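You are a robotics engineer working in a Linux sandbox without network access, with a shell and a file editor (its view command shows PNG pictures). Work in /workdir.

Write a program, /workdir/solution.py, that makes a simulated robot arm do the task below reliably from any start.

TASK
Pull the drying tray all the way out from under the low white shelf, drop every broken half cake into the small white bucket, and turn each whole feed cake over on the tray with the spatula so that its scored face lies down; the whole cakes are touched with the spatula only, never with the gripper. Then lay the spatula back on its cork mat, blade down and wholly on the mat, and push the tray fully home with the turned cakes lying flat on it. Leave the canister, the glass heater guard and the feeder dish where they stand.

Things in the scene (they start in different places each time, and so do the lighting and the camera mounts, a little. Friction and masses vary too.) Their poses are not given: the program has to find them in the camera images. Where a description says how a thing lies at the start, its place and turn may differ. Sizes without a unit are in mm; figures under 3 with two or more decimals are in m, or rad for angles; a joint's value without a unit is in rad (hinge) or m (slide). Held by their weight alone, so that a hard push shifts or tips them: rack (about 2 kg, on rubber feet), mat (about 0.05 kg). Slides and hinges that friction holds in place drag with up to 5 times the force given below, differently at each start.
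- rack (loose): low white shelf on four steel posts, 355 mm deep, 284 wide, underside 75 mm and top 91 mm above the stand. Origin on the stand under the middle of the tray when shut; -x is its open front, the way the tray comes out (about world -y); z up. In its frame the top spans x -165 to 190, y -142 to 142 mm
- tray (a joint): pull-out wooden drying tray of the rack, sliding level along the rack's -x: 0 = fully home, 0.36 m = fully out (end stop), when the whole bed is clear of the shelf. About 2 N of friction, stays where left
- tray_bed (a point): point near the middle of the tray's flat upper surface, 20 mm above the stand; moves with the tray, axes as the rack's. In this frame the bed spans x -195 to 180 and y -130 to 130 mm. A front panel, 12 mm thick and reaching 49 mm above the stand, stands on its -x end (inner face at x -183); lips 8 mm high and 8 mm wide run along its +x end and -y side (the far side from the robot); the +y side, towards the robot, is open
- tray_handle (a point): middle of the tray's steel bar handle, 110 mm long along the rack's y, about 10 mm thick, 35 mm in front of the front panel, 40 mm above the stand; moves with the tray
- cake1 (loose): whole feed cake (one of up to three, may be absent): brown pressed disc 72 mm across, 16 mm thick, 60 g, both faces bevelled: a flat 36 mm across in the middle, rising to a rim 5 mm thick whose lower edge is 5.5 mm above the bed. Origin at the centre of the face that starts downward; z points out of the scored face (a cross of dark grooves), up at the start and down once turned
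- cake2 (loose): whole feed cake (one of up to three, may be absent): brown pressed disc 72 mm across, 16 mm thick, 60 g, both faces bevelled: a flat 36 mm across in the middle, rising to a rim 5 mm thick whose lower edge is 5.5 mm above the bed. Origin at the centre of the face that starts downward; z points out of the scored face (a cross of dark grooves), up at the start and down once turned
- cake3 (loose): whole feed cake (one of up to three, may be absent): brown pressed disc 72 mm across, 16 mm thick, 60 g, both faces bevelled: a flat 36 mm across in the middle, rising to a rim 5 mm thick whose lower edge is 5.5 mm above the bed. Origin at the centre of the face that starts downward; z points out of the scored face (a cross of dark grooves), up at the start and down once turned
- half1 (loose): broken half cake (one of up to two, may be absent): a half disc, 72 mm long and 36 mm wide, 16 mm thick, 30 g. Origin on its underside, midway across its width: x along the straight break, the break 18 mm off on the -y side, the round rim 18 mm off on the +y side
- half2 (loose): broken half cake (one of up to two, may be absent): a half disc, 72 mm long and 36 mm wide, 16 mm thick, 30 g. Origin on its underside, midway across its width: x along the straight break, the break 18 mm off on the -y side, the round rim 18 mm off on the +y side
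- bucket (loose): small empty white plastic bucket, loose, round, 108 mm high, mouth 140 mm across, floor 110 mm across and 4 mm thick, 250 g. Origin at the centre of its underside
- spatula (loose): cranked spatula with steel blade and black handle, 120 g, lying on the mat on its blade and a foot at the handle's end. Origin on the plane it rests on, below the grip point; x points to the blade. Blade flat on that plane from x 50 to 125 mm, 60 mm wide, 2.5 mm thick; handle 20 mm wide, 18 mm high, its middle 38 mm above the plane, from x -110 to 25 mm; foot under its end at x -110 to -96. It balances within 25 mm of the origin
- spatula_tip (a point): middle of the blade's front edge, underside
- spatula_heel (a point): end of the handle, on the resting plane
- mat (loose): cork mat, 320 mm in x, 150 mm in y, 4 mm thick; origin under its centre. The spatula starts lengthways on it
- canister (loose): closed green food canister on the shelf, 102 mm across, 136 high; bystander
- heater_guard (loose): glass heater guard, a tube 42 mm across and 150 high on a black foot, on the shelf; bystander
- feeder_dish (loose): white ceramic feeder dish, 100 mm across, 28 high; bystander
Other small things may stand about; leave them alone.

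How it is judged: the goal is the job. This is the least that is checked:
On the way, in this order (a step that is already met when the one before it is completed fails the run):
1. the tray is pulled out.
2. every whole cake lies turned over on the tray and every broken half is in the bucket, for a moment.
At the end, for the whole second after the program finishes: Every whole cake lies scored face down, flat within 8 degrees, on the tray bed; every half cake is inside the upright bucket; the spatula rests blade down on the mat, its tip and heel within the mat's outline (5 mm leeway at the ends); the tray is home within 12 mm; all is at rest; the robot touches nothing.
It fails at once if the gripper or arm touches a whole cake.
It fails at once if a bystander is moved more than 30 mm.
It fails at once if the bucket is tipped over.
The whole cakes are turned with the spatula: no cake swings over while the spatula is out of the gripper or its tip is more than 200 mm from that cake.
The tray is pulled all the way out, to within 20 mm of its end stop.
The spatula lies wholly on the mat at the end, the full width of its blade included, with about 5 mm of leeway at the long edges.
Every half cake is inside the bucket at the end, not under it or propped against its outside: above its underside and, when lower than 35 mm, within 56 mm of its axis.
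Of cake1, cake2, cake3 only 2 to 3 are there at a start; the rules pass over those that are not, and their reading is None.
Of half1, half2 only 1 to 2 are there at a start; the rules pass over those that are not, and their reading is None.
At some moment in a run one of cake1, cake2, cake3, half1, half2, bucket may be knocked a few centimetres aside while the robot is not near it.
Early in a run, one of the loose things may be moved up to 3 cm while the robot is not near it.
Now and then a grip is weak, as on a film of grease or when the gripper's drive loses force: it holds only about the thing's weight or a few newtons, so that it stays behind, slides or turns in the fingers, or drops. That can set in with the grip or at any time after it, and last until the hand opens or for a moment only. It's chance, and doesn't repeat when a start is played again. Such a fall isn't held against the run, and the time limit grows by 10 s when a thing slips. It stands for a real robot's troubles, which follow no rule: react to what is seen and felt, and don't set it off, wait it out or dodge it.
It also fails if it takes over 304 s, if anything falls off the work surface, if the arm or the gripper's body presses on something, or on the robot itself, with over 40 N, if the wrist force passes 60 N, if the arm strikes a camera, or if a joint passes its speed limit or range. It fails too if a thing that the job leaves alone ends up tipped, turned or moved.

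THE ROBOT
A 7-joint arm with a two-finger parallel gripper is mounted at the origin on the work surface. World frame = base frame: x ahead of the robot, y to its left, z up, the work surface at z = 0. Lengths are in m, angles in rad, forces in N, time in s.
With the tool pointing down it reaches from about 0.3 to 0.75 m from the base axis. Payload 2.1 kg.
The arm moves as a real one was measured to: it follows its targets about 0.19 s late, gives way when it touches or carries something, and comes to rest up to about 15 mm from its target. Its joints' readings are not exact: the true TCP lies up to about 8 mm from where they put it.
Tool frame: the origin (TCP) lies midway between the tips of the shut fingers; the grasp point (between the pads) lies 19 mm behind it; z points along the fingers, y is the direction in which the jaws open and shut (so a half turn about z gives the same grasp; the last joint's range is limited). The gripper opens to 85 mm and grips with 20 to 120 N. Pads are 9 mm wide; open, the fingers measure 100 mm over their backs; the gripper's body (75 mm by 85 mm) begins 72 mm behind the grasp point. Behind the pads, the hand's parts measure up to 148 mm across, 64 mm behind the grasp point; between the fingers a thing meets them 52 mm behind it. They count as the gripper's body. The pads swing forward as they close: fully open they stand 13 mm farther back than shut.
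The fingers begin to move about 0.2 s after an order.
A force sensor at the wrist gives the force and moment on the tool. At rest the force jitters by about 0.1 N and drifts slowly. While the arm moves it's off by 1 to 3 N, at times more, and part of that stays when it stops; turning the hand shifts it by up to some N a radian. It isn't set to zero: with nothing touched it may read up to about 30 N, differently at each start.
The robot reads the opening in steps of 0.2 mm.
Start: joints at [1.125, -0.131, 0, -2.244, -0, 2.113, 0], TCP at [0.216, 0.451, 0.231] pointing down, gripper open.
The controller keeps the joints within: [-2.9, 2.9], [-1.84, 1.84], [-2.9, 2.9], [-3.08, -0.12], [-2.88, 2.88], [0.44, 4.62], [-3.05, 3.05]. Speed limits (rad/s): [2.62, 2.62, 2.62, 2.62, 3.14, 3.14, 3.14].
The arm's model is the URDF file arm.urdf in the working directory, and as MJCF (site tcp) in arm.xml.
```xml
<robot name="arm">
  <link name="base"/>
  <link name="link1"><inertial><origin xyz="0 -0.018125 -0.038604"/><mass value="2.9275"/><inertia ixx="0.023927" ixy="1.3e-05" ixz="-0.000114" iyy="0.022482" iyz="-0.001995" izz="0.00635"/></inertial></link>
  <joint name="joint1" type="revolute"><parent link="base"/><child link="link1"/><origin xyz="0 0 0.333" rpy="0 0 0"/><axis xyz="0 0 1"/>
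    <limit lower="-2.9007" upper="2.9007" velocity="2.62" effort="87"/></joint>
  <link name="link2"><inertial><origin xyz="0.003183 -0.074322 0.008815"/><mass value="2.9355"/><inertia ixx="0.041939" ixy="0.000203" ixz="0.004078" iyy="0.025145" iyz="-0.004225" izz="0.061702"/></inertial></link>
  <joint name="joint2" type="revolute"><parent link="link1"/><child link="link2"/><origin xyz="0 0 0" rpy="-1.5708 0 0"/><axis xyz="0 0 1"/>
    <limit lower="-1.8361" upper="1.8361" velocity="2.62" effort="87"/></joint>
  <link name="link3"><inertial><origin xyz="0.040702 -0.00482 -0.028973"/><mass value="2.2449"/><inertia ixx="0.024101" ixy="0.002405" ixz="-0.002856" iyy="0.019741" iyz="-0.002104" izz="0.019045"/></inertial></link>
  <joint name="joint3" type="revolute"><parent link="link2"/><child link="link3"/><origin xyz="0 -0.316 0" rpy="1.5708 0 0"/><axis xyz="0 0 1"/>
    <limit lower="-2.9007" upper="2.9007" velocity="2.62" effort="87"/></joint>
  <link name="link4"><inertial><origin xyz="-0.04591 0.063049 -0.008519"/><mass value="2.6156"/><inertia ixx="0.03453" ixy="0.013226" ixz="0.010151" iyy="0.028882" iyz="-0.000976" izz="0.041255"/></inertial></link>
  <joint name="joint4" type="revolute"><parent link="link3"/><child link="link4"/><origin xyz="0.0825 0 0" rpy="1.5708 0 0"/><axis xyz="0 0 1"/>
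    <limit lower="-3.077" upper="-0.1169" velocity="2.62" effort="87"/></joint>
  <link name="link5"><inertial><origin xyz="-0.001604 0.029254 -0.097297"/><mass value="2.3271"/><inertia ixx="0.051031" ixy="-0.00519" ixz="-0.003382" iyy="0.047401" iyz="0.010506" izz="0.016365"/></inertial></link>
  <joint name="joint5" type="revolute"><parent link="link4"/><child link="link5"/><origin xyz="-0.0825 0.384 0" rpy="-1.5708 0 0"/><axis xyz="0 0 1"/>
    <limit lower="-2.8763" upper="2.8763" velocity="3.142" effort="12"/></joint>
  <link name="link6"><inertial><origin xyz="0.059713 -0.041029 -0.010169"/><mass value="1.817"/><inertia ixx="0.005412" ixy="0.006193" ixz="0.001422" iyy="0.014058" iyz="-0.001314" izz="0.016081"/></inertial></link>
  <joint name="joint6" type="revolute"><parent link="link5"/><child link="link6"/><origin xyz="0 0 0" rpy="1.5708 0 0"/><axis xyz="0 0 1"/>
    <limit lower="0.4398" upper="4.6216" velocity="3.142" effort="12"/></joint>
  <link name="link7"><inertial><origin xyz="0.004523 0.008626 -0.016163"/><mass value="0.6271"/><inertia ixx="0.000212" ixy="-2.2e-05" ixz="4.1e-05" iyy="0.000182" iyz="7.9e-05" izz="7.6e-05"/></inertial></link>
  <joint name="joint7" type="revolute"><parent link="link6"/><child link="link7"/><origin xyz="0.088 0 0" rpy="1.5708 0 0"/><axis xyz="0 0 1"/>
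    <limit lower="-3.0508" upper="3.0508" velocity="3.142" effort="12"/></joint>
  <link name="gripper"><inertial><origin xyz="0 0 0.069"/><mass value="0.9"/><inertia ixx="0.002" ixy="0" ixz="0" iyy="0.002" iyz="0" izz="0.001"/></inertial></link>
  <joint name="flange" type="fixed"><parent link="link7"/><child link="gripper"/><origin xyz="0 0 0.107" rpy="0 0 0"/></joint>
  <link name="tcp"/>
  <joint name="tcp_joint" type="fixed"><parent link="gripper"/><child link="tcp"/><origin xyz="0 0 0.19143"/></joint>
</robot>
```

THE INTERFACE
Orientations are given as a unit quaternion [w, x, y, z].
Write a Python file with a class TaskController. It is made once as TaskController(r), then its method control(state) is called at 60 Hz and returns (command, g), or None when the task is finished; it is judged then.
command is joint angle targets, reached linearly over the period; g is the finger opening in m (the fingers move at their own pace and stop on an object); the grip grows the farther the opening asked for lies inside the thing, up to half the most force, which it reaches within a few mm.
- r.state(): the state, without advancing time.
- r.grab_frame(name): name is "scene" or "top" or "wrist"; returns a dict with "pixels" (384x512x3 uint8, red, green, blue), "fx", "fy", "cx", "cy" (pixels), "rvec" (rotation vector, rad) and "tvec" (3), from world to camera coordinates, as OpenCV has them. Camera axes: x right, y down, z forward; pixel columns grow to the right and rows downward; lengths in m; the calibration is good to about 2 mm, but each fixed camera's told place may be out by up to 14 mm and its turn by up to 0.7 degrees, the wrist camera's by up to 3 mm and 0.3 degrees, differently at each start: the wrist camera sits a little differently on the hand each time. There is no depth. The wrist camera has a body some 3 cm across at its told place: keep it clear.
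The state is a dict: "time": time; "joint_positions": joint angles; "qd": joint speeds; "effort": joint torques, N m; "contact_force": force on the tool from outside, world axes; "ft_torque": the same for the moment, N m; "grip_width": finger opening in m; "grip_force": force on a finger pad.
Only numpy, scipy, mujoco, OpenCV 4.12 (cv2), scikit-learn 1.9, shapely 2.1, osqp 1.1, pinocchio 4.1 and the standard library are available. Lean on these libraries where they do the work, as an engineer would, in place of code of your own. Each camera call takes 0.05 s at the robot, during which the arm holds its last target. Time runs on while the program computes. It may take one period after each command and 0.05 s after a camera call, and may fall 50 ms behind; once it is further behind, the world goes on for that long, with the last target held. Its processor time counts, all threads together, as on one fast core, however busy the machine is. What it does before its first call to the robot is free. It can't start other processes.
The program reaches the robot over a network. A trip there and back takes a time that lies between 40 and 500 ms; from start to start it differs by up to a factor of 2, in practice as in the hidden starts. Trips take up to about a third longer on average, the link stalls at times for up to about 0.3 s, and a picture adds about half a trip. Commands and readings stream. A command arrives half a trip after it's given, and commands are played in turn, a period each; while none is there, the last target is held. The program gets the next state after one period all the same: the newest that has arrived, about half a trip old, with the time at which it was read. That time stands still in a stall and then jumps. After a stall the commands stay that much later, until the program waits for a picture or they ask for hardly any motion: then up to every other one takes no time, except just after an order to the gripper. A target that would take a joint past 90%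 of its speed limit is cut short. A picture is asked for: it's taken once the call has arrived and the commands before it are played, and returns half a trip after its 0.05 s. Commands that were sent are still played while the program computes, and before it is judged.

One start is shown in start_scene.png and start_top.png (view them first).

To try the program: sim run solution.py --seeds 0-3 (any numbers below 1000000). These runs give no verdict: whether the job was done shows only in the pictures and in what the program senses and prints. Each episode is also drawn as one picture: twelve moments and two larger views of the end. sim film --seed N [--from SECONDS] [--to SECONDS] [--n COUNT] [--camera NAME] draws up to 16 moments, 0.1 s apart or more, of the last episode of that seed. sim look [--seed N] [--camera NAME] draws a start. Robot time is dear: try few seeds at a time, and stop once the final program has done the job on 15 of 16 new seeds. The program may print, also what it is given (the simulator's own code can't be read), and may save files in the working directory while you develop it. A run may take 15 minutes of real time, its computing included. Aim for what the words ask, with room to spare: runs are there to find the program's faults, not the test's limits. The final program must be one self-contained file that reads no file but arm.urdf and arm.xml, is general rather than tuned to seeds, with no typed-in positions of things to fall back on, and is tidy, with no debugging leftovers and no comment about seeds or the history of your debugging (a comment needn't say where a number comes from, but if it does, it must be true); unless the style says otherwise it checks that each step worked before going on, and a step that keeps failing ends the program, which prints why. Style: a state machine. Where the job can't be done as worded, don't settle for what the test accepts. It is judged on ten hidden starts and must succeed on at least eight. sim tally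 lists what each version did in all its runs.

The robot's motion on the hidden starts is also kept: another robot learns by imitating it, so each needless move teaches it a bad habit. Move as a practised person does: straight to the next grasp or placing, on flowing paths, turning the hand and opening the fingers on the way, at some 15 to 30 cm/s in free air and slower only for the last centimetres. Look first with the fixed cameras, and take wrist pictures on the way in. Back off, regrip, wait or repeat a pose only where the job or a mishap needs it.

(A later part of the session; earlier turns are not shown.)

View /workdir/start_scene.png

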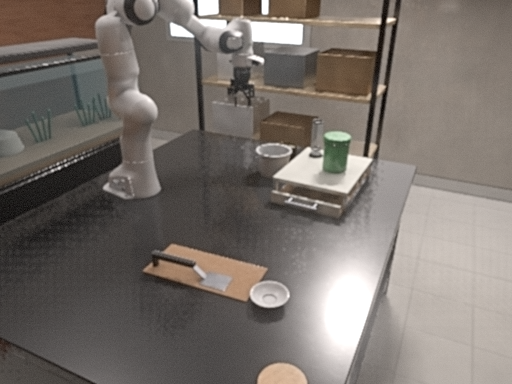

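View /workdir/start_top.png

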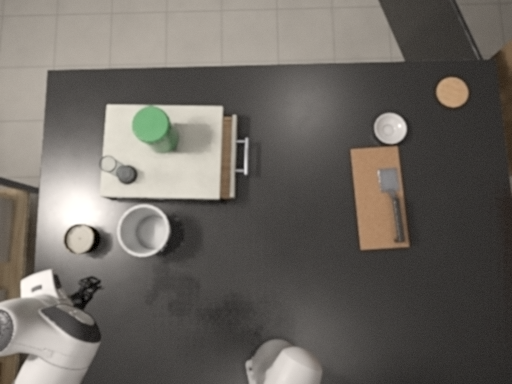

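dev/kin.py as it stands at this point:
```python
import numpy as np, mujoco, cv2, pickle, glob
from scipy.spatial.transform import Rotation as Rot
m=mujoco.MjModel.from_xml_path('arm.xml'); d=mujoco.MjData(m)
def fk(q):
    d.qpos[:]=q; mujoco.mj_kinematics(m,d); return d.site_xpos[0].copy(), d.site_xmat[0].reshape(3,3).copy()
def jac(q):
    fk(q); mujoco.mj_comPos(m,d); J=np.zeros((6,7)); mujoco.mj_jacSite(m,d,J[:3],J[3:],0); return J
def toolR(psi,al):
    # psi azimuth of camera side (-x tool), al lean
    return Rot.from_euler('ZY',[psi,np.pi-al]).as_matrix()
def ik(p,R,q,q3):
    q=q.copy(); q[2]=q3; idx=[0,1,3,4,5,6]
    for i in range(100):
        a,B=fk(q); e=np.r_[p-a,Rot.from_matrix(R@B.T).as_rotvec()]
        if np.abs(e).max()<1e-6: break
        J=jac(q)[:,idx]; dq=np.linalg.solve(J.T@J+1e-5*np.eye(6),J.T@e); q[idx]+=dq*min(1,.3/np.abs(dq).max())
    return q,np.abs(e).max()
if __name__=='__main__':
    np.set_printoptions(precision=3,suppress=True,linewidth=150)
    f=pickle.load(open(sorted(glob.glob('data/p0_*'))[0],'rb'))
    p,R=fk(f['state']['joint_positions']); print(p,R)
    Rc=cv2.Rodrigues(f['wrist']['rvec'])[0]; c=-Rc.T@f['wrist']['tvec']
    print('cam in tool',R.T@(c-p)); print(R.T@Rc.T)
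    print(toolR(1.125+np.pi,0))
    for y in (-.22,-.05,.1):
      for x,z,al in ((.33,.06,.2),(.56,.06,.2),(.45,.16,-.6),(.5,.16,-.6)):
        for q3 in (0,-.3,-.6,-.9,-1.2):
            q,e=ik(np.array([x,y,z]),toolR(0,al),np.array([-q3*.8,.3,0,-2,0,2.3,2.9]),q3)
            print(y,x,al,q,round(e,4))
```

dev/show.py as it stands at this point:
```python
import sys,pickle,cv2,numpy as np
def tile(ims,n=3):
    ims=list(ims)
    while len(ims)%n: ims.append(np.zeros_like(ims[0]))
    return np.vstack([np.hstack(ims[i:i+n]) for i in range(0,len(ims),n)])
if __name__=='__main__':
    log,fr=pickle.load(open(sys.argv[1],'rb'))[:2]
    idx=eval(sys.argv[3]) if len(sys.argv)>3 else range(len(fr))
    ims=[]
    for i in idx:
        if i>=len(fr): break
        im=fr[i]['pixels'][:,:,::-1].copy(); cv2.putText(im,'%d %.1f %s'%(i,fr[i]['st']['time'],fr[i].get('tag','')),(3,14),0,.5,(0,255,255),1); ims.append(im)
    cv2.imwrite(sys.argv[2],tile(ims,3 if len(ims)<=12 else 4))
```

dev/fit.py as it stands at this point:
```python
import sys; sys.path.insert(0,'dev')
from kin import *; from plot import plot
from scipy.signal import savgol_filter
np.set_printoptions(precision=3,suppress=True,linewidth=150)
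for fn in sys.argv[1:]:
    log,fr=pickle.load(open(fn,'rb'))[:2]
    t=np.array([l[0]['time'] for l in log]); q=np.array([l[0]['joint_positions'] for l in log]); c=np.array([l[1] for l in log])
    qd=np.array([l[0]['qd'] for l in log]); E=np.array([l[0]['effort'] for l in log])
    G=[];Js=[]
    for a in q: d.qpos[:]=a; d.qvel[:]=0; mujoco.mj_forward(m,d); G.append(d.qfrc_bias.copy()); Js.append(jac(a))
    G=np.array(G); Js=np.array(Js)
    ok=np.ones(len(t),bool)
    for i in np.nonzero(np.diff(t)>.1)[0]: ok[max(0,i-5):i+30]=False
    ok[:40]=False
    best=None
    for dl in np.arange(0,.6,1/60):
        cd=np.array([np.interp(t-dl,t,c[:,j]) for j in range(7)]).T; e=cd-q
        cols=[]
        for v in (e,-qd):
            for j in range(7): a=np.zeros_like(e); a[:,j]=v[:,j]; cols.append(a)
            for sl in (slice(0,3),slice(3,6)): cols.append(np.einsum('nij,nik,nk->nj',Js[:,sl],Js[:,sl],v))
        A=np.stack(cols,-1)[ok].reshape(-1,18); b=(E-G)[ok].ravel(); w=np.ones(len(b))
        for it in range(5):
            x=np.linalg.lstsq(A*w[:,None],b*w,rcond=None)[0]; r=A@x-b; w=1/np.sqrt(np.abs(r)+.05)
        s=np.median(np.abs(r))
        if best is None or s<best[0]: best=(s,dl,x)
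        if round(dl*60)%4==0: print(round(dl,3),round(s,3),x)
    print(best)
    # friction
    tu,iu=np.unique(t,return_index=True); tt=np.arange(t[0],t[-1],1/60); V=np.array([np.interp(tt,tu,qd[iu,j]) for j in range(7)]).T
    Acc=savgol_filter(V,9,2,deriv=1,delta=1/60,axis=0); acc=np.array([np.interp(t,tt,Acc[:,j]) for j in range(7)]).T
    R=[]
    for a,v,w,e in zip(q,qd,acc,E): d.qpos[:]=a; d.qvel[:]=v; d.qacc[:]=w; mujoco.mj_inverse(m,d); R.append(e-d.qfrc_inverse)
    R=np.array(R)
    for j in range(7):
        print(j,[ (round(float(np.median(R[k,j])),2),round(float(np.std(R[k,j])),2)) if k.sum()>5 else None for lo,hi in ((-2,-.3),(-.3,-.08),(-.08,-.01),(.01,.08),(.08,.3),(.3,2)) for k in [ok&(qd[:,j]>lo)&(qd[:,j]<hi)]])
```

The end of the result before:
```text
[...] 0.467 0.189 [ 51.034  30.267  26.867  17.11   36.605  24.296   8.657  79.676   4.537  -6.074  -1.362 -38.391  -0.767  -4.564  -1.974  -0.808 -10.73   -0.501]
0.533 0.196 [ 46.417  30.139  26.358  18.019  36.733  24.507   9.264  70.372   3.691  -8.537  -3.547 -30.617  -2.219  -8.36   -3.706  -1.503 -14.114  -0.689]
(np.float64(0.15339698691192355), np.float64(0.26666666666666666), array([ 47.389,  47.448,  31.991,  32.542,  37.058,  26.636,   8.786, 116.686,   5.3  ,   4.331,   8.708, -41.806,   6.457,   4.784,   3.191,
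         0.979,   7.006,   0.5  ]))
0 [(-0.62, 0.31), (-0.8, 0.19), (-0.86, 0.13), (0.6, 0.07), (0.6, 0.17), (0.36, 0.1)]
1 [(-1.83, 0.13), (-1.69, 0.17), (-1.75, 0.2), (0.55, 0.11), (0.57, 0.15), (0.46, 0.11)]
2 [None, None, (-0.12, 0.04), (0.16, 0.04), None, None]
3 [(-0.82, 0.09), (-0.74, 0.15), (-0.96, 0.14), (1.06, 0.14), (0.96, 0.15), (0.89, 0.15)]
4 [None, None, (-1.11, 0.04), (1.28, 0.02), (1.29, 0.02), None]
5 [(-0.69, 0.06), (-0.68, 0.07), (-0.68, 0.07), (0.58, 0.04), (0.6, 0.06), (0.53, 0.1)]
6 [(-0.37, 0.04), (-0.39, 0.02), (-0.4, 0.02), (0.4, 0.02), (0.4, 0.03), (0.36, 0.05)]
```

```bash
cd /workdir; cat > dev/fit2.py <<'E'
import sys; sys.path.insert(0,'dev')
from kin import *
np.set_printoptions(precision=3,suppress=True,linewidth=150)
def jacp(q,off):
    p,R=fk(q); mujoco.mj_comPos(m,d); J=np.zeros((6,7)); mujoco.mj_jac(m,d,J[:3],J[3:],p-off*R[:,2],m.nbody-1); return J
for fn in sys.argv[1:]:
  log,fr=pickle.load(open(fn,'rb'))[:2]
  t=np.array([l[0]['time'] for l in log]); q=np.array([l[0]['joint_positions'] for l in log]); c=np.array([l[1] for l in log])
  qd=np.array([l[0]['qd'] for l in log]); E=np.array([l[0]['effort'] for l in log])
  for off in (0,.1,.1914,.25):
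    G=[];Js=[]
    for a in q: d.qpos[:]=a; d.qvel[:]=0; mujoco.mj_forward(m,d); G.append(d.qfrc_bias.copy()); Js.append(jacp(a,off))
    G=np.array(G); Js=np.array(Js)
    ok=np.ones(len(t),bool)
    for i in np.nonzero(np.diff(t)>.1)[0]: ok[max(0,i-5):i+30]=False
    ok[:40]=False
    best=None; n=np.arange(len(t))
    for dl in np.arange(8,30):
        cd=np.array([np.interp(n-dl,n,c[:,j]) for j in range(7)]).T; e=cd-q
        cols=[]
        for v in (e,-qd):
            for j in range(7): a=np.zeros_like(e); a[:,j]=v[:,j]; cols.append(a)
            for sl in (slice(0,3),slice(3,6)): cols.append(np.einsum('nij,nik,nk->nj',Js[:,sl],Js[:,sl],v))
        A=np.stack(cols,-1)[ok].reshape(-1,18); b=(E-G)[ok].ravel(); w0=np.repeat(1/(.02+np.abs(qd[ok]).max(1)),7); w=w0
        for it in range(4):
            x=np.linalg.lstsq(A*w[:,None],b*w,rcond=None)[0]; r=A@x-b; w=w0/np.sqrt(np.abs(r)+.05)
        s=np.sum(np.abs(r)*w0)/w0.sum()
        if best is None or s<best[0]: best=(s,dl,x)
    print(off,*best)
E
python dev/fit2.py data/p1_*
```

```text
0 0.15622476242046004 17 [ 85.471  46.018  17.324  37.788  34.872  21.495  10.795 137.439  11.363  13.253   9.368  -6.447   9.346   3.023   2.35    1.393   8.122   1.869]
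0.1 0.11521324135011006 18 [ 68.792  39.39   32.533  29.998  35.058  24.364  10.104 305.365  13.732   9.183   8.379   4.146   7.71    2.69    2.366   1.027  29.591   2.414]
0.1914 0.05242591060514924 18 [ 39.099  29.475  52.402  27.649  35.171  25.055   9.907 404.501  14.398   6.022   7.558  13.856   7.186   2.227   2.377   1.174  41.996   2.276]
0.25 0.08711544226454747 18 [ 29.319  28.014  60.97   28.866  35.387  23.693  10.794 350.546  11.305   6.221   7.855  16.898   6.419   2.744   2.258   1.468  35.056   1.208]
0 0.1414833435113513 14 [ 66.718  43.675  21.501  38.933  34.767  22.292  11.661 152.633  10.536   8.176   8.478 -10.845   9.034   0.269   2.449   1.141   9.612   1.697]
0.1 0.10904359111631555 15 [ 55.425  39.113  34.282  31.665  35.078  25.313  10.93  288.838  12.492   5.754   7.897  -8.548   7.561   2.629   2.23    1.016  20.403   1.815]
0.1914 0.05847410878195775 15 [ 38.986  30.181  51.144  27.084  35.401  25.506  10.474 394.225  13.712   4.448   7.537  -1.649   6.578   2.065   2.174   1.197  31.164   1.673]
0.25 0.08739500550212514 15 [ 35.53   27.794  53.949  28.174  35.785  23.62   11.342 350.161  11.335   5.66    7.702   1.858   6.149  -5.181   2.3     1.351  25.807   0.986]
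```

```bash
cd /workdir; cat > dev/rect.py <<'E'
import sys,pickle,cv2,numpy as np
def rectify(f,c,z,half=(.2,.2),res=.0005):
    xs=c[0]-np.arange(-half[0],half[0],res); ys=c[1]-np.arange(-half[1],half[1],res)
    X,Y=np.meshgrid(xs,ys,indexing='ij'); P=np.stack([X,Y,np.full_like(X,z)],-1)@cv2.Rodrigues(f['rvec'])[0].T+f['tvec']
    return cv2.remap(f['pixels'][:,:,::-1].copy(),(P[...,0]/P[...,2]*f['fx']+f['cx']).astype('f4'),(P[...,1]/P[...,2]*f['fy']+f['cy']).astype('f4'),cv2.INTER_CUBIC)
E
python -c "
import sys; sys.path.insert(0,'dev')
from rect import *; import glob
log,fr=pickle.load(open(glob.glob('data/p1_*645.pkl')[0],'rb'))
a=[rectify(fr[3],(.547,.07),.049,(.175,.1)),rectify(fr[4],(.547,.07),.04,(.175,.1)),rectify(fr[6],(.474,-.37),.0065,(.175,.1)),rectify(fr[6],(.474,-.37),.051,(.175,.1))]
cv2.imwrite('pics/m.png',np.hstack(a))
"
```

View /workdir/pics/m.png

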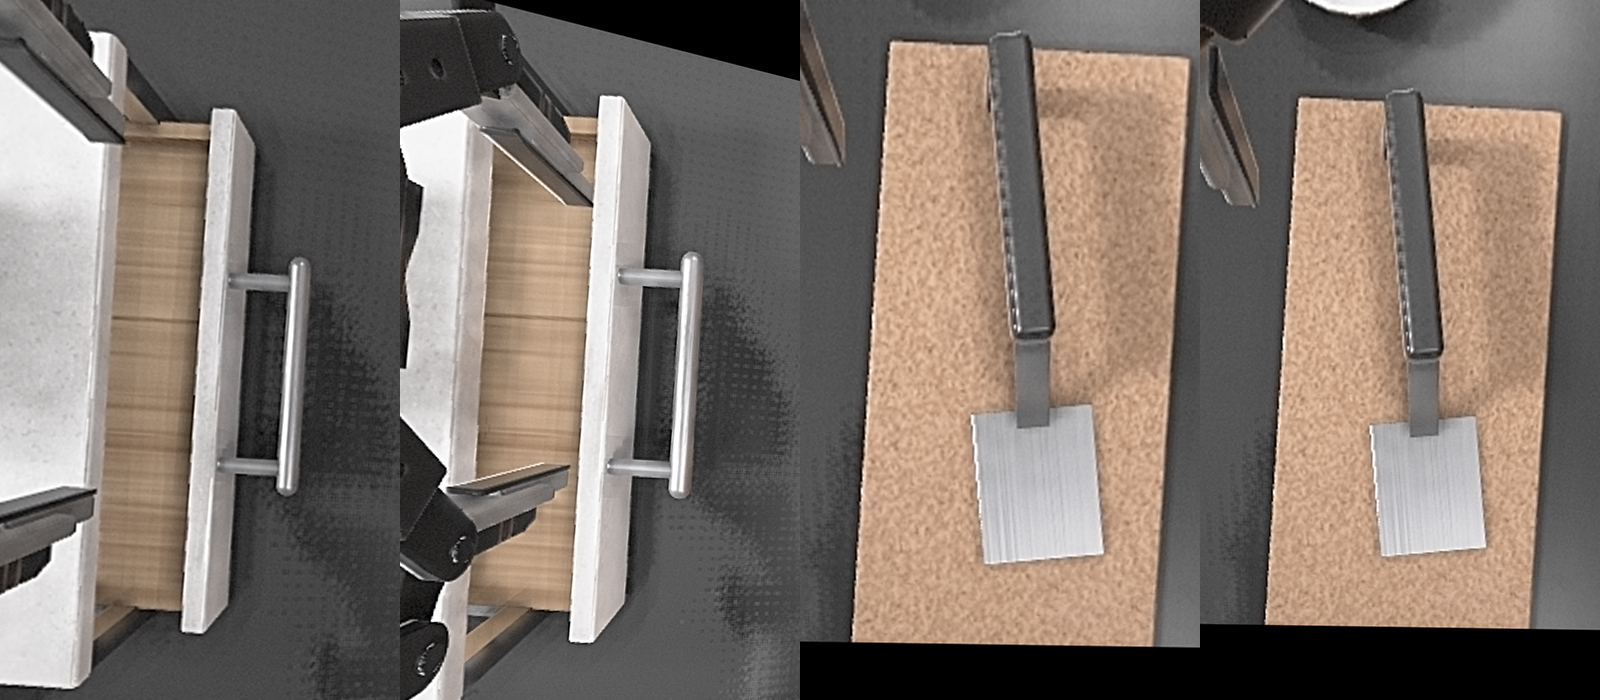

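```bash
cd /workdir; cat > dev/core.py <<'E'
import itertools
from collections import deque

import cv2
import mujoco
import numpy as np
from scipy.optimize import least_squares
from scipy.spatial.transform import Rotation

cv2.setNumThreads(1)
DT = 1 / 60
UP = np.array([0.0, 0.0, 1.0])


def turn(yaw):
    c, s = np.cos(yaw), np.sin(yaw)
    return np.array([[c, -s, 0], [s, c, 0], [0, 0, 1]])


def attitude(yaw, pitch):
    """Rotation whose x axis has the given heading and dips by `pitch`."""
    c, s = np.cos(pitch), np.sin(pitch)
    return turn(yaw) @ np.array([[c, 0, s], [0, 1, 0], [-s, 0, c]])


def place(pose, points):
    """Points of a body, in the world. A pose is (x, y, z, yaw) or (x, y, z, yaw, pitch)."""
    return np.asarray(points) @ attitude(pose[3], pose[4] if len(pose) > 4 else 0).T + pose[:3]


def local(pose, points):
    """World points, in a body's frame."""
    return (np.asarray(points) - pose[:3]) @ attitude(pose[3], pose[4] if len(pose) > 4 else 0)


def wrap(angle, around=0.0, period=2 * np.pi):
    return (angle - around + period / 2) % period - period / 2 + around


def box(x, y, z):
    return np.array(list(itertools.product(x, y, z)), float)


def ring(radius, z, count=32):
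    a = np.linspace(0, 2 * np.pi, count, endpoint=False)
    return np.c_[radius * np.cos(a), radius * np.sin(a), np.full(count, z)]


SHELF = box((-0.165, 0.190), (-0.142, 0.142), (0.075, 0.091))
PANEL = box((-0.195, -0.183), (-0.130, 0.130), (0.020, 0.049))
BAR = np.array([(-0.230 + x, y, 0.040 + z) for x, z, _ in ring(0.005, 0, 12) for y in (-0.057, 0.057)])
MAT = box((-0.160, 0.160), (-0.075, 0.075), (0.0039, 0.004))
HANDLE = box((-0.110, 0.025), (-0.010, 0.010), (0.031, 0.045))
BLADE = box((0.050, 0.125), (-0.030, 0.030), (0.001, 0.0025))


class View:
    """One picture with its calibration. `shift` corrects the camera's told place."""

    def __init__(self, frame, shift=np.zeros(3)):
        self.rgb = frame["pixels"].astype(np.float32)
        self.rotation = cv2.Rodrigues(np.asarray(frame["rvec"], float))[0]
        self.eye = -self.rotation.T @ np.asarray(frame["tvec"], float) + shift
        self.focal = np.array([frame["fx"], frame["fy"]])
        self.centre = np.array([frame["cx"], frame["cy"]])
        self.free = np.ones(self.rgb.shape[:2], np.float32)

    def project(self, points):
        p = (points - self.eye) @ self.rotation.T
        return p[..., :2] / p[..., 2:] * self.focal + self.centre

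    def ground(self, pixels, z):
        """Where the rays of pixels meet the level plane at height z."""
        xy = (np.asarray(pixels, float) - self.centre) / self.focal
        rays = np.concatenate([xy, np.ones_like(xy[..., :1])], -1) @ self.rotation
        return self.eye + rays * (z - self.eye[2]) / rays[..., 2:]

    def sample(self, image, pixels):
        """Image values at a 2-D array of pixel positions; NaN where nothing can be seen."""
        pixels = pixels.astype(np.float32)
        values = cv2.remap(image, pixels, None, cv2.INTER_LINEAR)
        values[cv2.remap(self.free, pixels, None, cv2.INTER_LINEAR) < 0.99] = np.nan
        return values

    def whiteness(self):
        return np.log(self.rgb.min(2) + 20)

    def warmth(self):
        """High on cork, wood and cake, near zero on anything grey, whatever the light."""
        return (self.rgb[..., 0] - self.rgb[..., 2]) / (self.rgb.sum(2) / 3 + 20)

    def outline(self, solids, pose, step):
        """Points along the silhouettes of convex solids (body frame) and their outward image normals."""
        points, normals = [], []
        for solid in solids:
            uv = self.project(place(pose, solid))
            hull = cv2.convexHull(uv.astype(np.float32), returnPoints=False).ravel()
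            for a, b in zip(hull, np.roll(hull, -1)):
                along = uv[b] - uv[a]
                length = np.linalg.norm(along)
                count = int(length / step + 0.8)
                share = (np.arange(count)[:, None] + 0.5) / max(count, 1)
                points.append(solid[a] + share * (solid[b] - solid[a]))
                normals.append(np.tile([along[1] / length, -along[0] / length], (count, 1)))
        return np.vstack(points), np.vstack(normals)

    def search(self, image, solids, pose, reach, yaws, contrast, pixels=2.5):
        """Grid search round `pose` for solids that are higher in `image` than their surroundings."""
        pitch = pixels * np.linalg.norm(pose[:3] - self.eye) / self.focal[0]
        steps = np.arange(-int(reach / pitch), int(reach / pitch) + 1) * pitch
        shifts = np.array(list(itertools.product(steps, steps, [0.0])))
        best = (-np.inf, pose)
        for yaw in yaws:
            turned = np.r_[pose[:3], pose[3] + yaw]
            points, normals = self.outline(solids, turned, 4 * pixels)
            uv = self.project(place(turned, points) + shifts[:, None])
            step = self.sample(image, uv - pixels * normals) - self.sample(image, uv + pixels * normals)
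            score = np.nan_to_num(np.clip(step / contrast, -1, 1)).mean(1)
            if score.max() > best[0]:
                best = (score.max(), turned + np.r_[shifts[score.argmax()], 0])
        return best

    def fit(self, image, solids, pose, sigma, contrast, reaches=(7, 3), step=5):
        """Fit the solids' outlines to edges in `image`, `sigma` being the doubt in each pose value.

        Returns the pose and the share of the visible outline that lies on an edge.
        """
        prior = pose = np.array(pose, float)
        for reach in reaches:
            points, normals = self.outline(solids, pose, step)
            uv = self.project(place(pose, points))
            offsets = np.arange(-reach - 1, reach + 1.01, 0.5)
            profile = self.sample(image, uv[:, None] + offsets[:, None] * normals[:, None])
            seen = np.isfinite(profile).all(1)
            drop = np.nan_to_num(profile[:, :-4] - profile[:, 4:])
            offsets = offsets[2:-2]
            peak = (drop * np.exp(-0.5 * (offsets / reach) ** 2)).argmax(1)
            height = drop[np.arange(len(peak)), peak]
            good = seen & (height > contrast)
            if good.sum() < 8:
                return pose, 0.0
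            weight = np.clip(drop - height[:, None] / 2, 0, None) * (abs(offsets - offsets[peak, None]) < 1.6)
            edge = uv[good] + normals[good] * ((weight @ offsets)[good] / weight.sum(1)[good])[:, None]

            def misfit(p):
                across = ((self.project(place(p, points[good])) - edge) * normals[good]).sum(1)
                return np.r_[np.sign(across) * np.sqrt(np.log1p(across ** 2)), (p - prior) / sigma]

            result = least_squares(misfit, pose, x_scale=sigma, method="lm", xtol=1e-4, ftol=1e-3)
            pose = result.x
        return pose, (abs(result.fun[:good.sum()]) < 1).sum() / seen.sum()


def blobs(mask, least):
    """Pixel positions of each connected region of at least `least` pixels, largest first."""
    _, labels, stats, _ = cv2.connectedComponentsWithStats(mask.astype(np.uint8))
    order = 1 + np.argsort(-stats[1:, cv2.CC_STAT_AREA])
    return [np.argwhere(labels == k)[:, ::-1] for k in order if stats[k, cv2.CC_STAT_AREA] >= least]


def find_rack(view):
    """Rack pose from above: the shelf is sought round the green canister that stands on it."""
    red, green, blue = view.rgb.transpose(2, 0, 1)
    for blob in blobs((green > 1.2 * red + 8) & (green > 1.1 * blue + 8), 300):
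        start = np.r_[view.ground(blob.mean(0), 0.2)[:2], 0, np.pi / 2]
        white = view.whiteness()
        _, pose = view.search(white, [SHELF], start, 0.15, np.radians(np.arange(-16, 17, 4)), 0.5, pixels=4)
        pose, share = view.fit(white, [SHELF], pose, [0.02, 0.02, 1e-4, 0.1], 0.15)
        if share > 0.5:
            return pose
    return None


def see_tray_front(view, tray, reach):
    """Tray pose from a wrist picture of its front panel and handle."""
    white = view.whiteness()
    _, pose = view.search(white, [PANEL, BAR], tray, reach, np.radians([-2, 0, 2]), 0.4, pixels=4)
    return view.fit(white, [PANEL, BAR], pose, [0.01, 0.01, 0.002, 0.03], 0.15)


class Arm:
    """Kinematics, and the targets that make the compliant arm follow a wanted joint path."""

    # The arm's response, fitted to its logged torques: springs and dampers at the joints and
    # at the flange, and dry friction in the joints.
    STIFFNESS = np.diag([40.0, 30, 50, 25, 35, 25, 10]), np.array([400.0] * 3 + [15] * 3)
    DAMPING = np.diag([4.0, 6, 5, 5, 3, 2, 1]), np.array([37.0] * 3 + [2] * 3)
    FRICTION = np.array([0.65, 1.15, 0.3, 0.88, 1.17, 0.62, 0.38])
    BIAS = np.array([-0.06, -0.6, 0.05, 0.06, 0.08, -0.05, 0.0])
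    MOVING = [0, 1, 3, 4, 5, 6]

    def __init__(self):
        self.model = mujoco.MjModel.from_xml_path("arm.xml")
        self.data = mujoco.MjData(self.model)
        self.low, self.high = (self.model.jnt_range + [0.02, -0.02]).T
        self.slip = np.zeros(7)

    def frame(self, q):
        """TCP position and the hand's attitude: the tool frame turned so that z is up the hand."""
        self.data.qpos[:] = q
        mujoco.mj_kinematics(self.model, self.data)
        mujoco.mj_comPos(self.model, self.data)
        return self.data.site_xpos[0].copy(), self.data.site_xmat[0].reshape(3, 3) * [1, -1, -1]

    def pose(self, q):
        p, r = self.frame(q)
        return np.r_[p, np.arctan2(-r[0, 1], r[1, 1]), np.arctan2(-r[2, 0], r[2, 2])]

    def jacobian(self, point):
        j = np.zeros((6, 7))
        mujoco.mj_jac(self.model, self.data, j[:3], j[3:], point, self.model.nbody - 1)
        return j

    def solve(self, pose, q, iterations=4):
        """Joint angles for a hand pose, starting from q; the third joint stays where it is."""
        q, wanted = q.copy(), attitude(pose[3], pose[4])
        for _ in range(iterations):
            p, r = self.frame(q)
            error = np.r_[pose[:3] - p, cv2.Rodrigues(wanted @ r.T)[0].ravel()]
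            if abs(error).max() < 1e-7:
                break
            j = self.jacobian(p)[:, self.MOVING]
            q[self.MOVING] += np.linalg.solve(j.T @ j + 1e-4 * np.eye(6), j.T @ error)
            q = np.clip(q, self.low, self.high)
        return q

    def target(self, q, speed, acceleration, push):
        """Target that supplies the torques for this motion and for the wrench `push` at the TCP."""
        tcp, _ = self.frame(q)
        j = self.jacobian(self.data.xpos[-1])
        stiffness, damping = (joint + j.T * flange @ j for joint, flange in (self.STIFFNESS, self.DAMPING))
        inertia = np.zeros(7)
        mujoco.mj_crb(self.model, self.data)
        mujoco.mj_mulM(self.model, self.data, inertia, acceleration)
        self.slip += 0.3 * (np.tanh(speed / 0.005) - self.slip)
        torque = (damping @ speed + inertia + self.FRICTION * self.slip + self.BIAS
                  + self.jacobian(tcp).T @ push)
        return np.clip(q + np.linalg.solve(stiffness, torque), self.low, self.high)


class Motion:
    """Hand motion along straight legs, smoothed so that consecutive legs flow into each other."""

    WINDOW = np.hanning(30)[1:-1] / np.hanning(30).sum()

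    def __init__(self, q):
        self.arm = Arm()
        self.q, self.speed = np.array(q, float), np.zeros(7)
        self.goal = self.arm.pose(self.q)
        self.recent = deque([self.goal] * len(self.WINDOW), len(self.WINDOW))
        self.push, self.smooth_push = np.zeros(6), np.zeros(6)

    def step(self):
        self.recent.append(self.goal)
        q = self.arm.solve(self.WINDOW @ np.array(self.recent), self.q)
        speed = (q - self.q) / DT
        acceleration = (speed - self.speed) / DT
        self.q, self.speed = q, speed
        self.smooth_push += 0.15 * (self.push - self.smooth_push)
        return self.arm.target(q, speed, acceleration, self.smooth_push)

    def go(self, pose, speed=0.28, spin=1.3):
        start, change = self.goal, np.asarray(pose) - self.goal
        count = int(max(np.linalg.norm(change[:3]) / speed, np.linalg.norm(change[3:]) / spin) / DT) + 1
        for i in range(1, count + 1):
            self.goal = start + change * i / count
            yield

    def stop(self):
        while np.ptp(self.recent, axis=0).max() > 1e-9:
            yield
E
cat > dev/t1.py <<'E'
import sys,glob,pickle,time; sys.path.insert(0,'dev')
from core import *; from show import tile
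np.set_printoptions(precision=4,suppress=True,linewidth=150)
def draw(v,items):
    im=v.rgb[:,:,::-1].astype('uint8').copy()
    for solids,pose in items:
        p,n=v.outline(solids,pose,5)
        for u in v.project(place(pose,p)): cv2.circle(im,tuple(np.round(u).astype(int)),0,(0,0,255),-1)
    return im
if __name__=='__main__':
  ims=[]
  for f in sorted(glob.glob('data/p0_*')):
    v=View(pickle.load(open(f,'rb'))['top']); t=time.process_time(); p=find_rack(v); print(p,time.process_time()-t); ims.append(draw(v,[([SHELF,PANEL,BAR],p)]))
  for f in sorted(glob.glob('data/p1_*')):
    log,fr=pickle.load(open(f,'rb')); r=find_rack(View(fr[0])); print(r)
    for i in (3,4,5):
        v=View(fr[i]); t=time.process_time(); p,s=see_tray_front(v,r,.05); print(p,s,place(p,[-.23,0,.04]),time.process_time()-t); ims.append(draw(v,[([SHELF,PANEL,BAR],p)]))
  cv2.imwrite('pics/m.png',tile(ims))
E
OMP_NUM_THREADS=1 python dev/t1.py
```

View /workdir/pics/m.png

```text
[0.5512 0.2599 0.     1.5837] 0.03106738400000003
[0.5606 0.275  0.     1.501 ] 0.027163490999999984
[0.5401 0.3259 0.     1.483 ] 0.024939359999999966
[0.6298 0.3783 0.     1.6391] 0.02246324700000002
[ 0.619   0.3537 -0.      1.489 ] 0.020510075000000016
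[ 0.5744  0.3987 -0.      1.5267] 0.021986017000000024
[0.6298 0.3783 0.     1.6386]
[0.6456 0.3475 0.0038 1.6525] 0.6230366492146597 [0.6643 0.1183 0.0438] 0.018209644000000025
[0.6196 0.3486 0.0005 1.6548] 0.4645669291338583 [0.6389 0.1194 0.0405] 0.02579143000000006
[0.6392 0.3462 0.0032 1.6534] 0.6137931034482759 [0.6581 0.117  0.0432] 0.03314780599999989
[0.5606 0.275  0.     1.501 ]
[0.548  0.2536 0.0029 1.5114] 0.6772486772486772 [0.5343 0.024  0.0429] 0.018280664000000058
[0.5477 0.2559 0.0026 1.5148] 0.6468253968253969 [0.5348 0.0262 0.0426] 0.023118518000000088
[ 0.5479  0.2506 -0.0086  1.5137] 0.5517241379310345 [0.5348 0.021  0.0314] 0.027212560000000052
```

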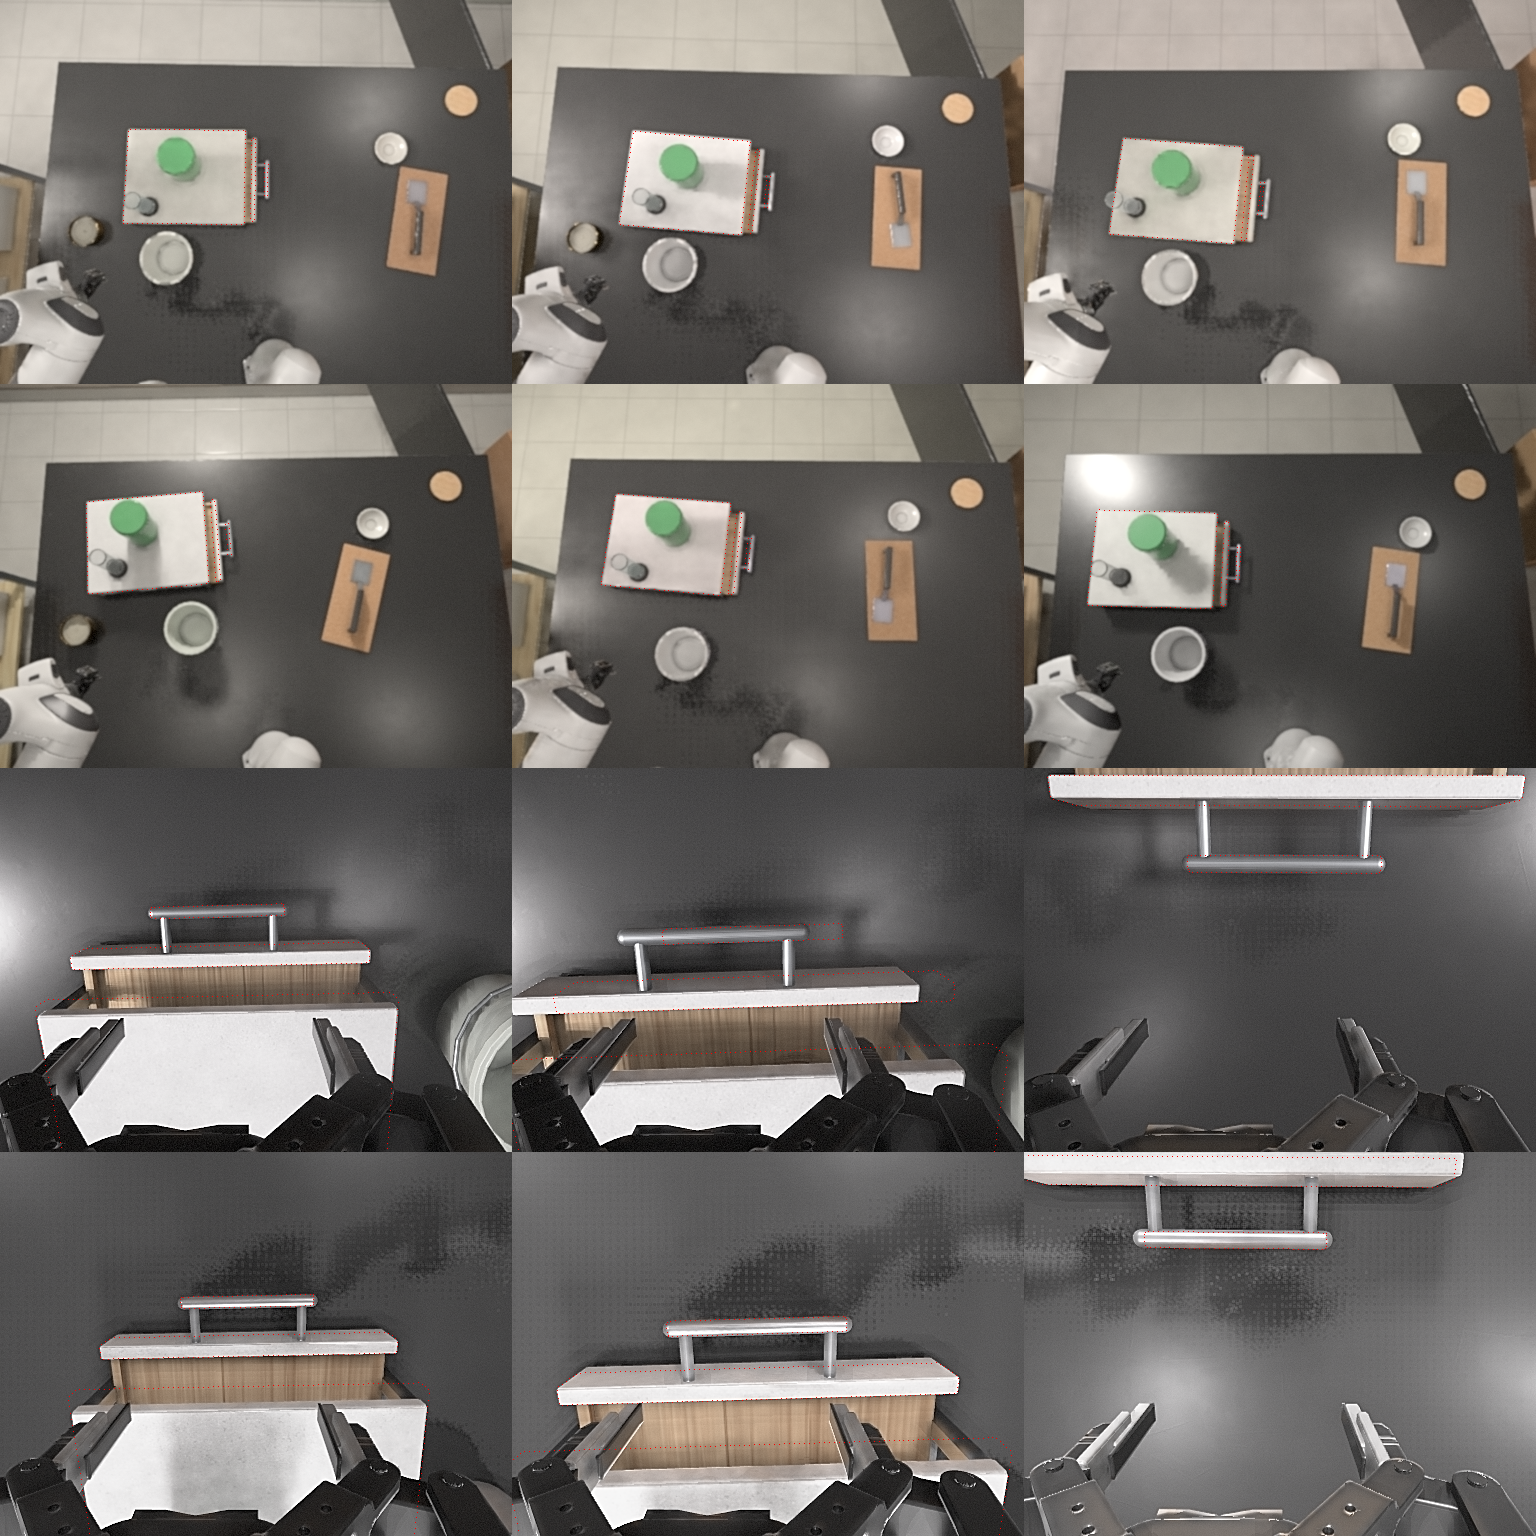

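```bash
cd /workdir; python - <<'E'
s=open('dev/core.py').read()
s=s.replace("(-0.130, 0.130), (0.020, 0.049))","(-0.130, 0.130), (0.010, 0.049))")
s=s.replace("MAT = box","POSTS = [box((-0.225, -0.197), (y - 0.004, y + 0.004), (0.0399, 0.040)) for y in (-0.046, 0.046)]\nTRAY_FRONT = [PANEL, BAR, *POSTS]\nMAT = box")
s=s.replace("""        steps = np.arange(-int(reach / pitch), int(reach / pitch) + 1) * pitch
        shifts = np.array(list(itertools.product(steps, steps, [0.0])))""","""        steps = [np.arange(-int(r / pitch), int(r / pitch) + 1) * pitch for r in np.broadcast_to(reach, 2)]
        shifts = box(*steps, [0.0]) @ turn(pose[3]).T""")
s=s.replace("white, [PANEL, BAR]","white, TRAY_FRONT")
s=s.replace("class Arm:",'''def see_opening(view, tray, expected):
    """How far the tray stands out of the rack, or None if the shelf is not made out."""
    white = view.whiteness()
    rack = np.r_[place(tray, [expected, 0, 0]), tray[3]]
    _, rack = view.search(white, [SHELF], rack, (0.04, 0), [0], 0.4, pixels=3)
    rack, share = view.fit(white, [SHELF], rack, [0.01, 0.01, 1e-4, 1e-3], 0.15)
    return local(tray, rack[:3])[0] if share > 0.25 else None


class Arm:''')
open('dev/core.py','w').write(s)
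E
cat > dev/p2.py <<'E'

import pickle,time
class TaskController:
    def __init__(s,r):
        s.r=r; s.st=r.state(); s.m=Motion(s.st['joint_positions']); s.g=.085; s.log=[]; s.frames=[]; s.gen=s.run()
    def grab(s,c):
        f=s.r.grab_frame(c); f['name']=c; f['n']=len(s.log); s.st=f['st']=s.r.state(); s.frames.append(f); return View(f)
    def wait(s,T):
        for i in range(int(T*60)): yield
    def run(s):
        m=s.m; rack=find_rack(s.grab('top')); print(rack); yaw=rack[3]-np.pi/2
        s.g=.032
        yield from m.go(np.r_[place(rack,[-.24,0,.2]),yaw,0]); yield from m.stop()
        v=s.grab('wrist'); tray,sh=see_tray_front(v,rack,.06); op=see_opening(v,tray,.02); print(tray,sh,op); yaw=tray[3]-np.pi/2
        yield from m.go(np.r_[place(tray,[-.23,0,.075]),yaw,0]); yield from m.go(np.r_[place(tray,[-.23,0,.026]),yaw,0],.1); yield from m.stop()
        s.grab('wrist'); s.g=0; yield from s.wait(1); f0=s.st['contact_force'].copy(); print('w',s.st['grip_width'],s.st['grip_force'])
        ax=turn(tray[3])[:,0]
        for _ in m.go(np.r_[place(tray,[-.23-.36+op,0,.026]),yaw,0],.15):
            m.push[:3]+=.04*(-ax*np.clip((s.st['contact_force']-f0)@ax,0,11)-m.push[:3]); yield
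        yield from m.stop(); yield from s.wait(.7)
        print('drag',m.push,(s.st['contact_force']-f0),local(tray,m.arm.pose(s.st['joint_positions'])[:3])[0]+.23-op)
        m.push[:]=0; s.g=.032; yield from s.wait(.6); s.grab('top'); s.grab('scene')
        tray[:3]=place(tray,[-.36+op,0,0])
        yield from m.go(m.goal+[0,0,.06,0,0]); s.g=.06
        yield from m.go(np.r_[place(tray,[0,0,.25]),yaw,0]); yield from m.stop(); s.grab('wrist')
        yield from m.go(np.r_[place(tray,[0,0,.13]),yaw,0]); yield from m.stop(); s.grab('wrist')
        s.g=.02
        yield from m.go([.33,-.1,.1,0,.15]); yield from m.go([.33,-.1,.08,0,.15],.03); yield from m.go([.55,-.1,.08,0,.15],.08); yield from m.stop(); yield from s.wait(.5); s.grab('wrist')
        pickle.dump((s.log,s.frames,tray),open('data/p2_%d.pkl'%(rack[0]*1e4),'wb'))
    def control(s,st):
        s.st=st
        try: next(s.gen)
        except StopIteration: return None
        c=s.m.step(); s.log.append((dict(st),c,s.g,s.m.q))
        return c,s.g
E
cat dev/core.py dev/p2.py > dev/probe2.py; sim run dev/probe2.py --seeds 0-3; ls data
```

```text
seed 0: ran (20.07 s)
  peaks (forces smoothed over 0.04 s; joint_speed as a share of its limit): {'wrist_N': 13.41, 'joint_speed': 0.23}
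  printed:
    [5.40139363e-01 3.25841963e-01 1.66353384e-05 1.48316383e+00]
    [0.52926189 0.30067131 0.00733933 1.50605029] 0.8340807174887892 0.020336238241721524
    w 0.0066 58.84514808654785
    drag [-0.62468949 -9.63481865  0.          0.          0.          0.        ] [-2.07483509  7.64571129  0.08778542] -0.3567544813592041
seed 1: ran (21.2 s)
  peaks (forces smoothed over 0.04 s; joint_speed as a share of its limit): {'wrist_N': 8.98, 'joint_speed': 0.36}
  printed:
    [6.29803604e-01 3.78299720e-01 1.07043212e-05 1.63861882e+00]
    [0.64654538 0.34387512 0.00510412 1.64813464] 0.7142857142857143 0.009048814704328828
    w 0.00704 58.745467364788055
    drag [ 0.40518796 -5.22871224  0.          0.          0.          0.        ] [-1.89737521  3.52195488 -0.02840239] -0.3580990573213534
seed 2: ran (19.87 s)
  peaks (forces smoothed over 0.04 s; joint_speed as a share of its limit): {'wrist_N': 10.94, 'joint_speed': 0.27}
  printed:
    [5.60599778e-01 2.74968177e-01 1.83083549e-05 1.50098792e+00]
    [0.55025008 0.25238981 0.0061395  1.51031128] 0.8311111111111111 0.012524882441287931
    w 0.0068200000000000005 58.78912836313248
    drag [-0.43699872 -7.21609191  0.          0.          0.          0.        ] [ 0.15589161  5.54998004 -0.9537575 ] -0.3579101420466081
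seed 3: ran (20.56 s)
  peaks (forces smoothed over 0.04 s; joint_speed as a share of its limit): {'wrist_N': 8.38, 'joint_speed': 0.29}
  printed:
    [5.51162975e-01 2.59942501e-01 1.65737189e-05 1.58364515e+00]
    [0.54970043 0.25830546 0.00644982 1.59250406] 0.7892376681614349 0.006229819840054305
    w 0.0068200000000000005 58.804718255996704
    drag [ 0.08225418 -3.78856893  0.          0.          0.          0.        ] [-0.87646125  2.35795087 -0.32130189] -0.35740612095375746
seed 0 drawn, picture: /workdir/pics/film_12_0.png
seed 1 drawn, picture: /workdir/pics/film_12_1.png
seed 2 drawn, picture: /workdir/pics/film_12_2.png
seed 3 drawn, picture: /workdir/pics/film_12_3.png
4 run
p0_1799219129068.pkl
p0_1799219129116.pkl
p0_1799219129172.pkl
p0_1799219129264.pkl
p0_1799219131924.pkl
p0_1799219132343.pkl
p1_1799219537563.pkl
p1_1799219537645.pkl
p2_5401.pkl
p2_5511.pkl
p2_5605.pkl
p2_6298.pkl
```

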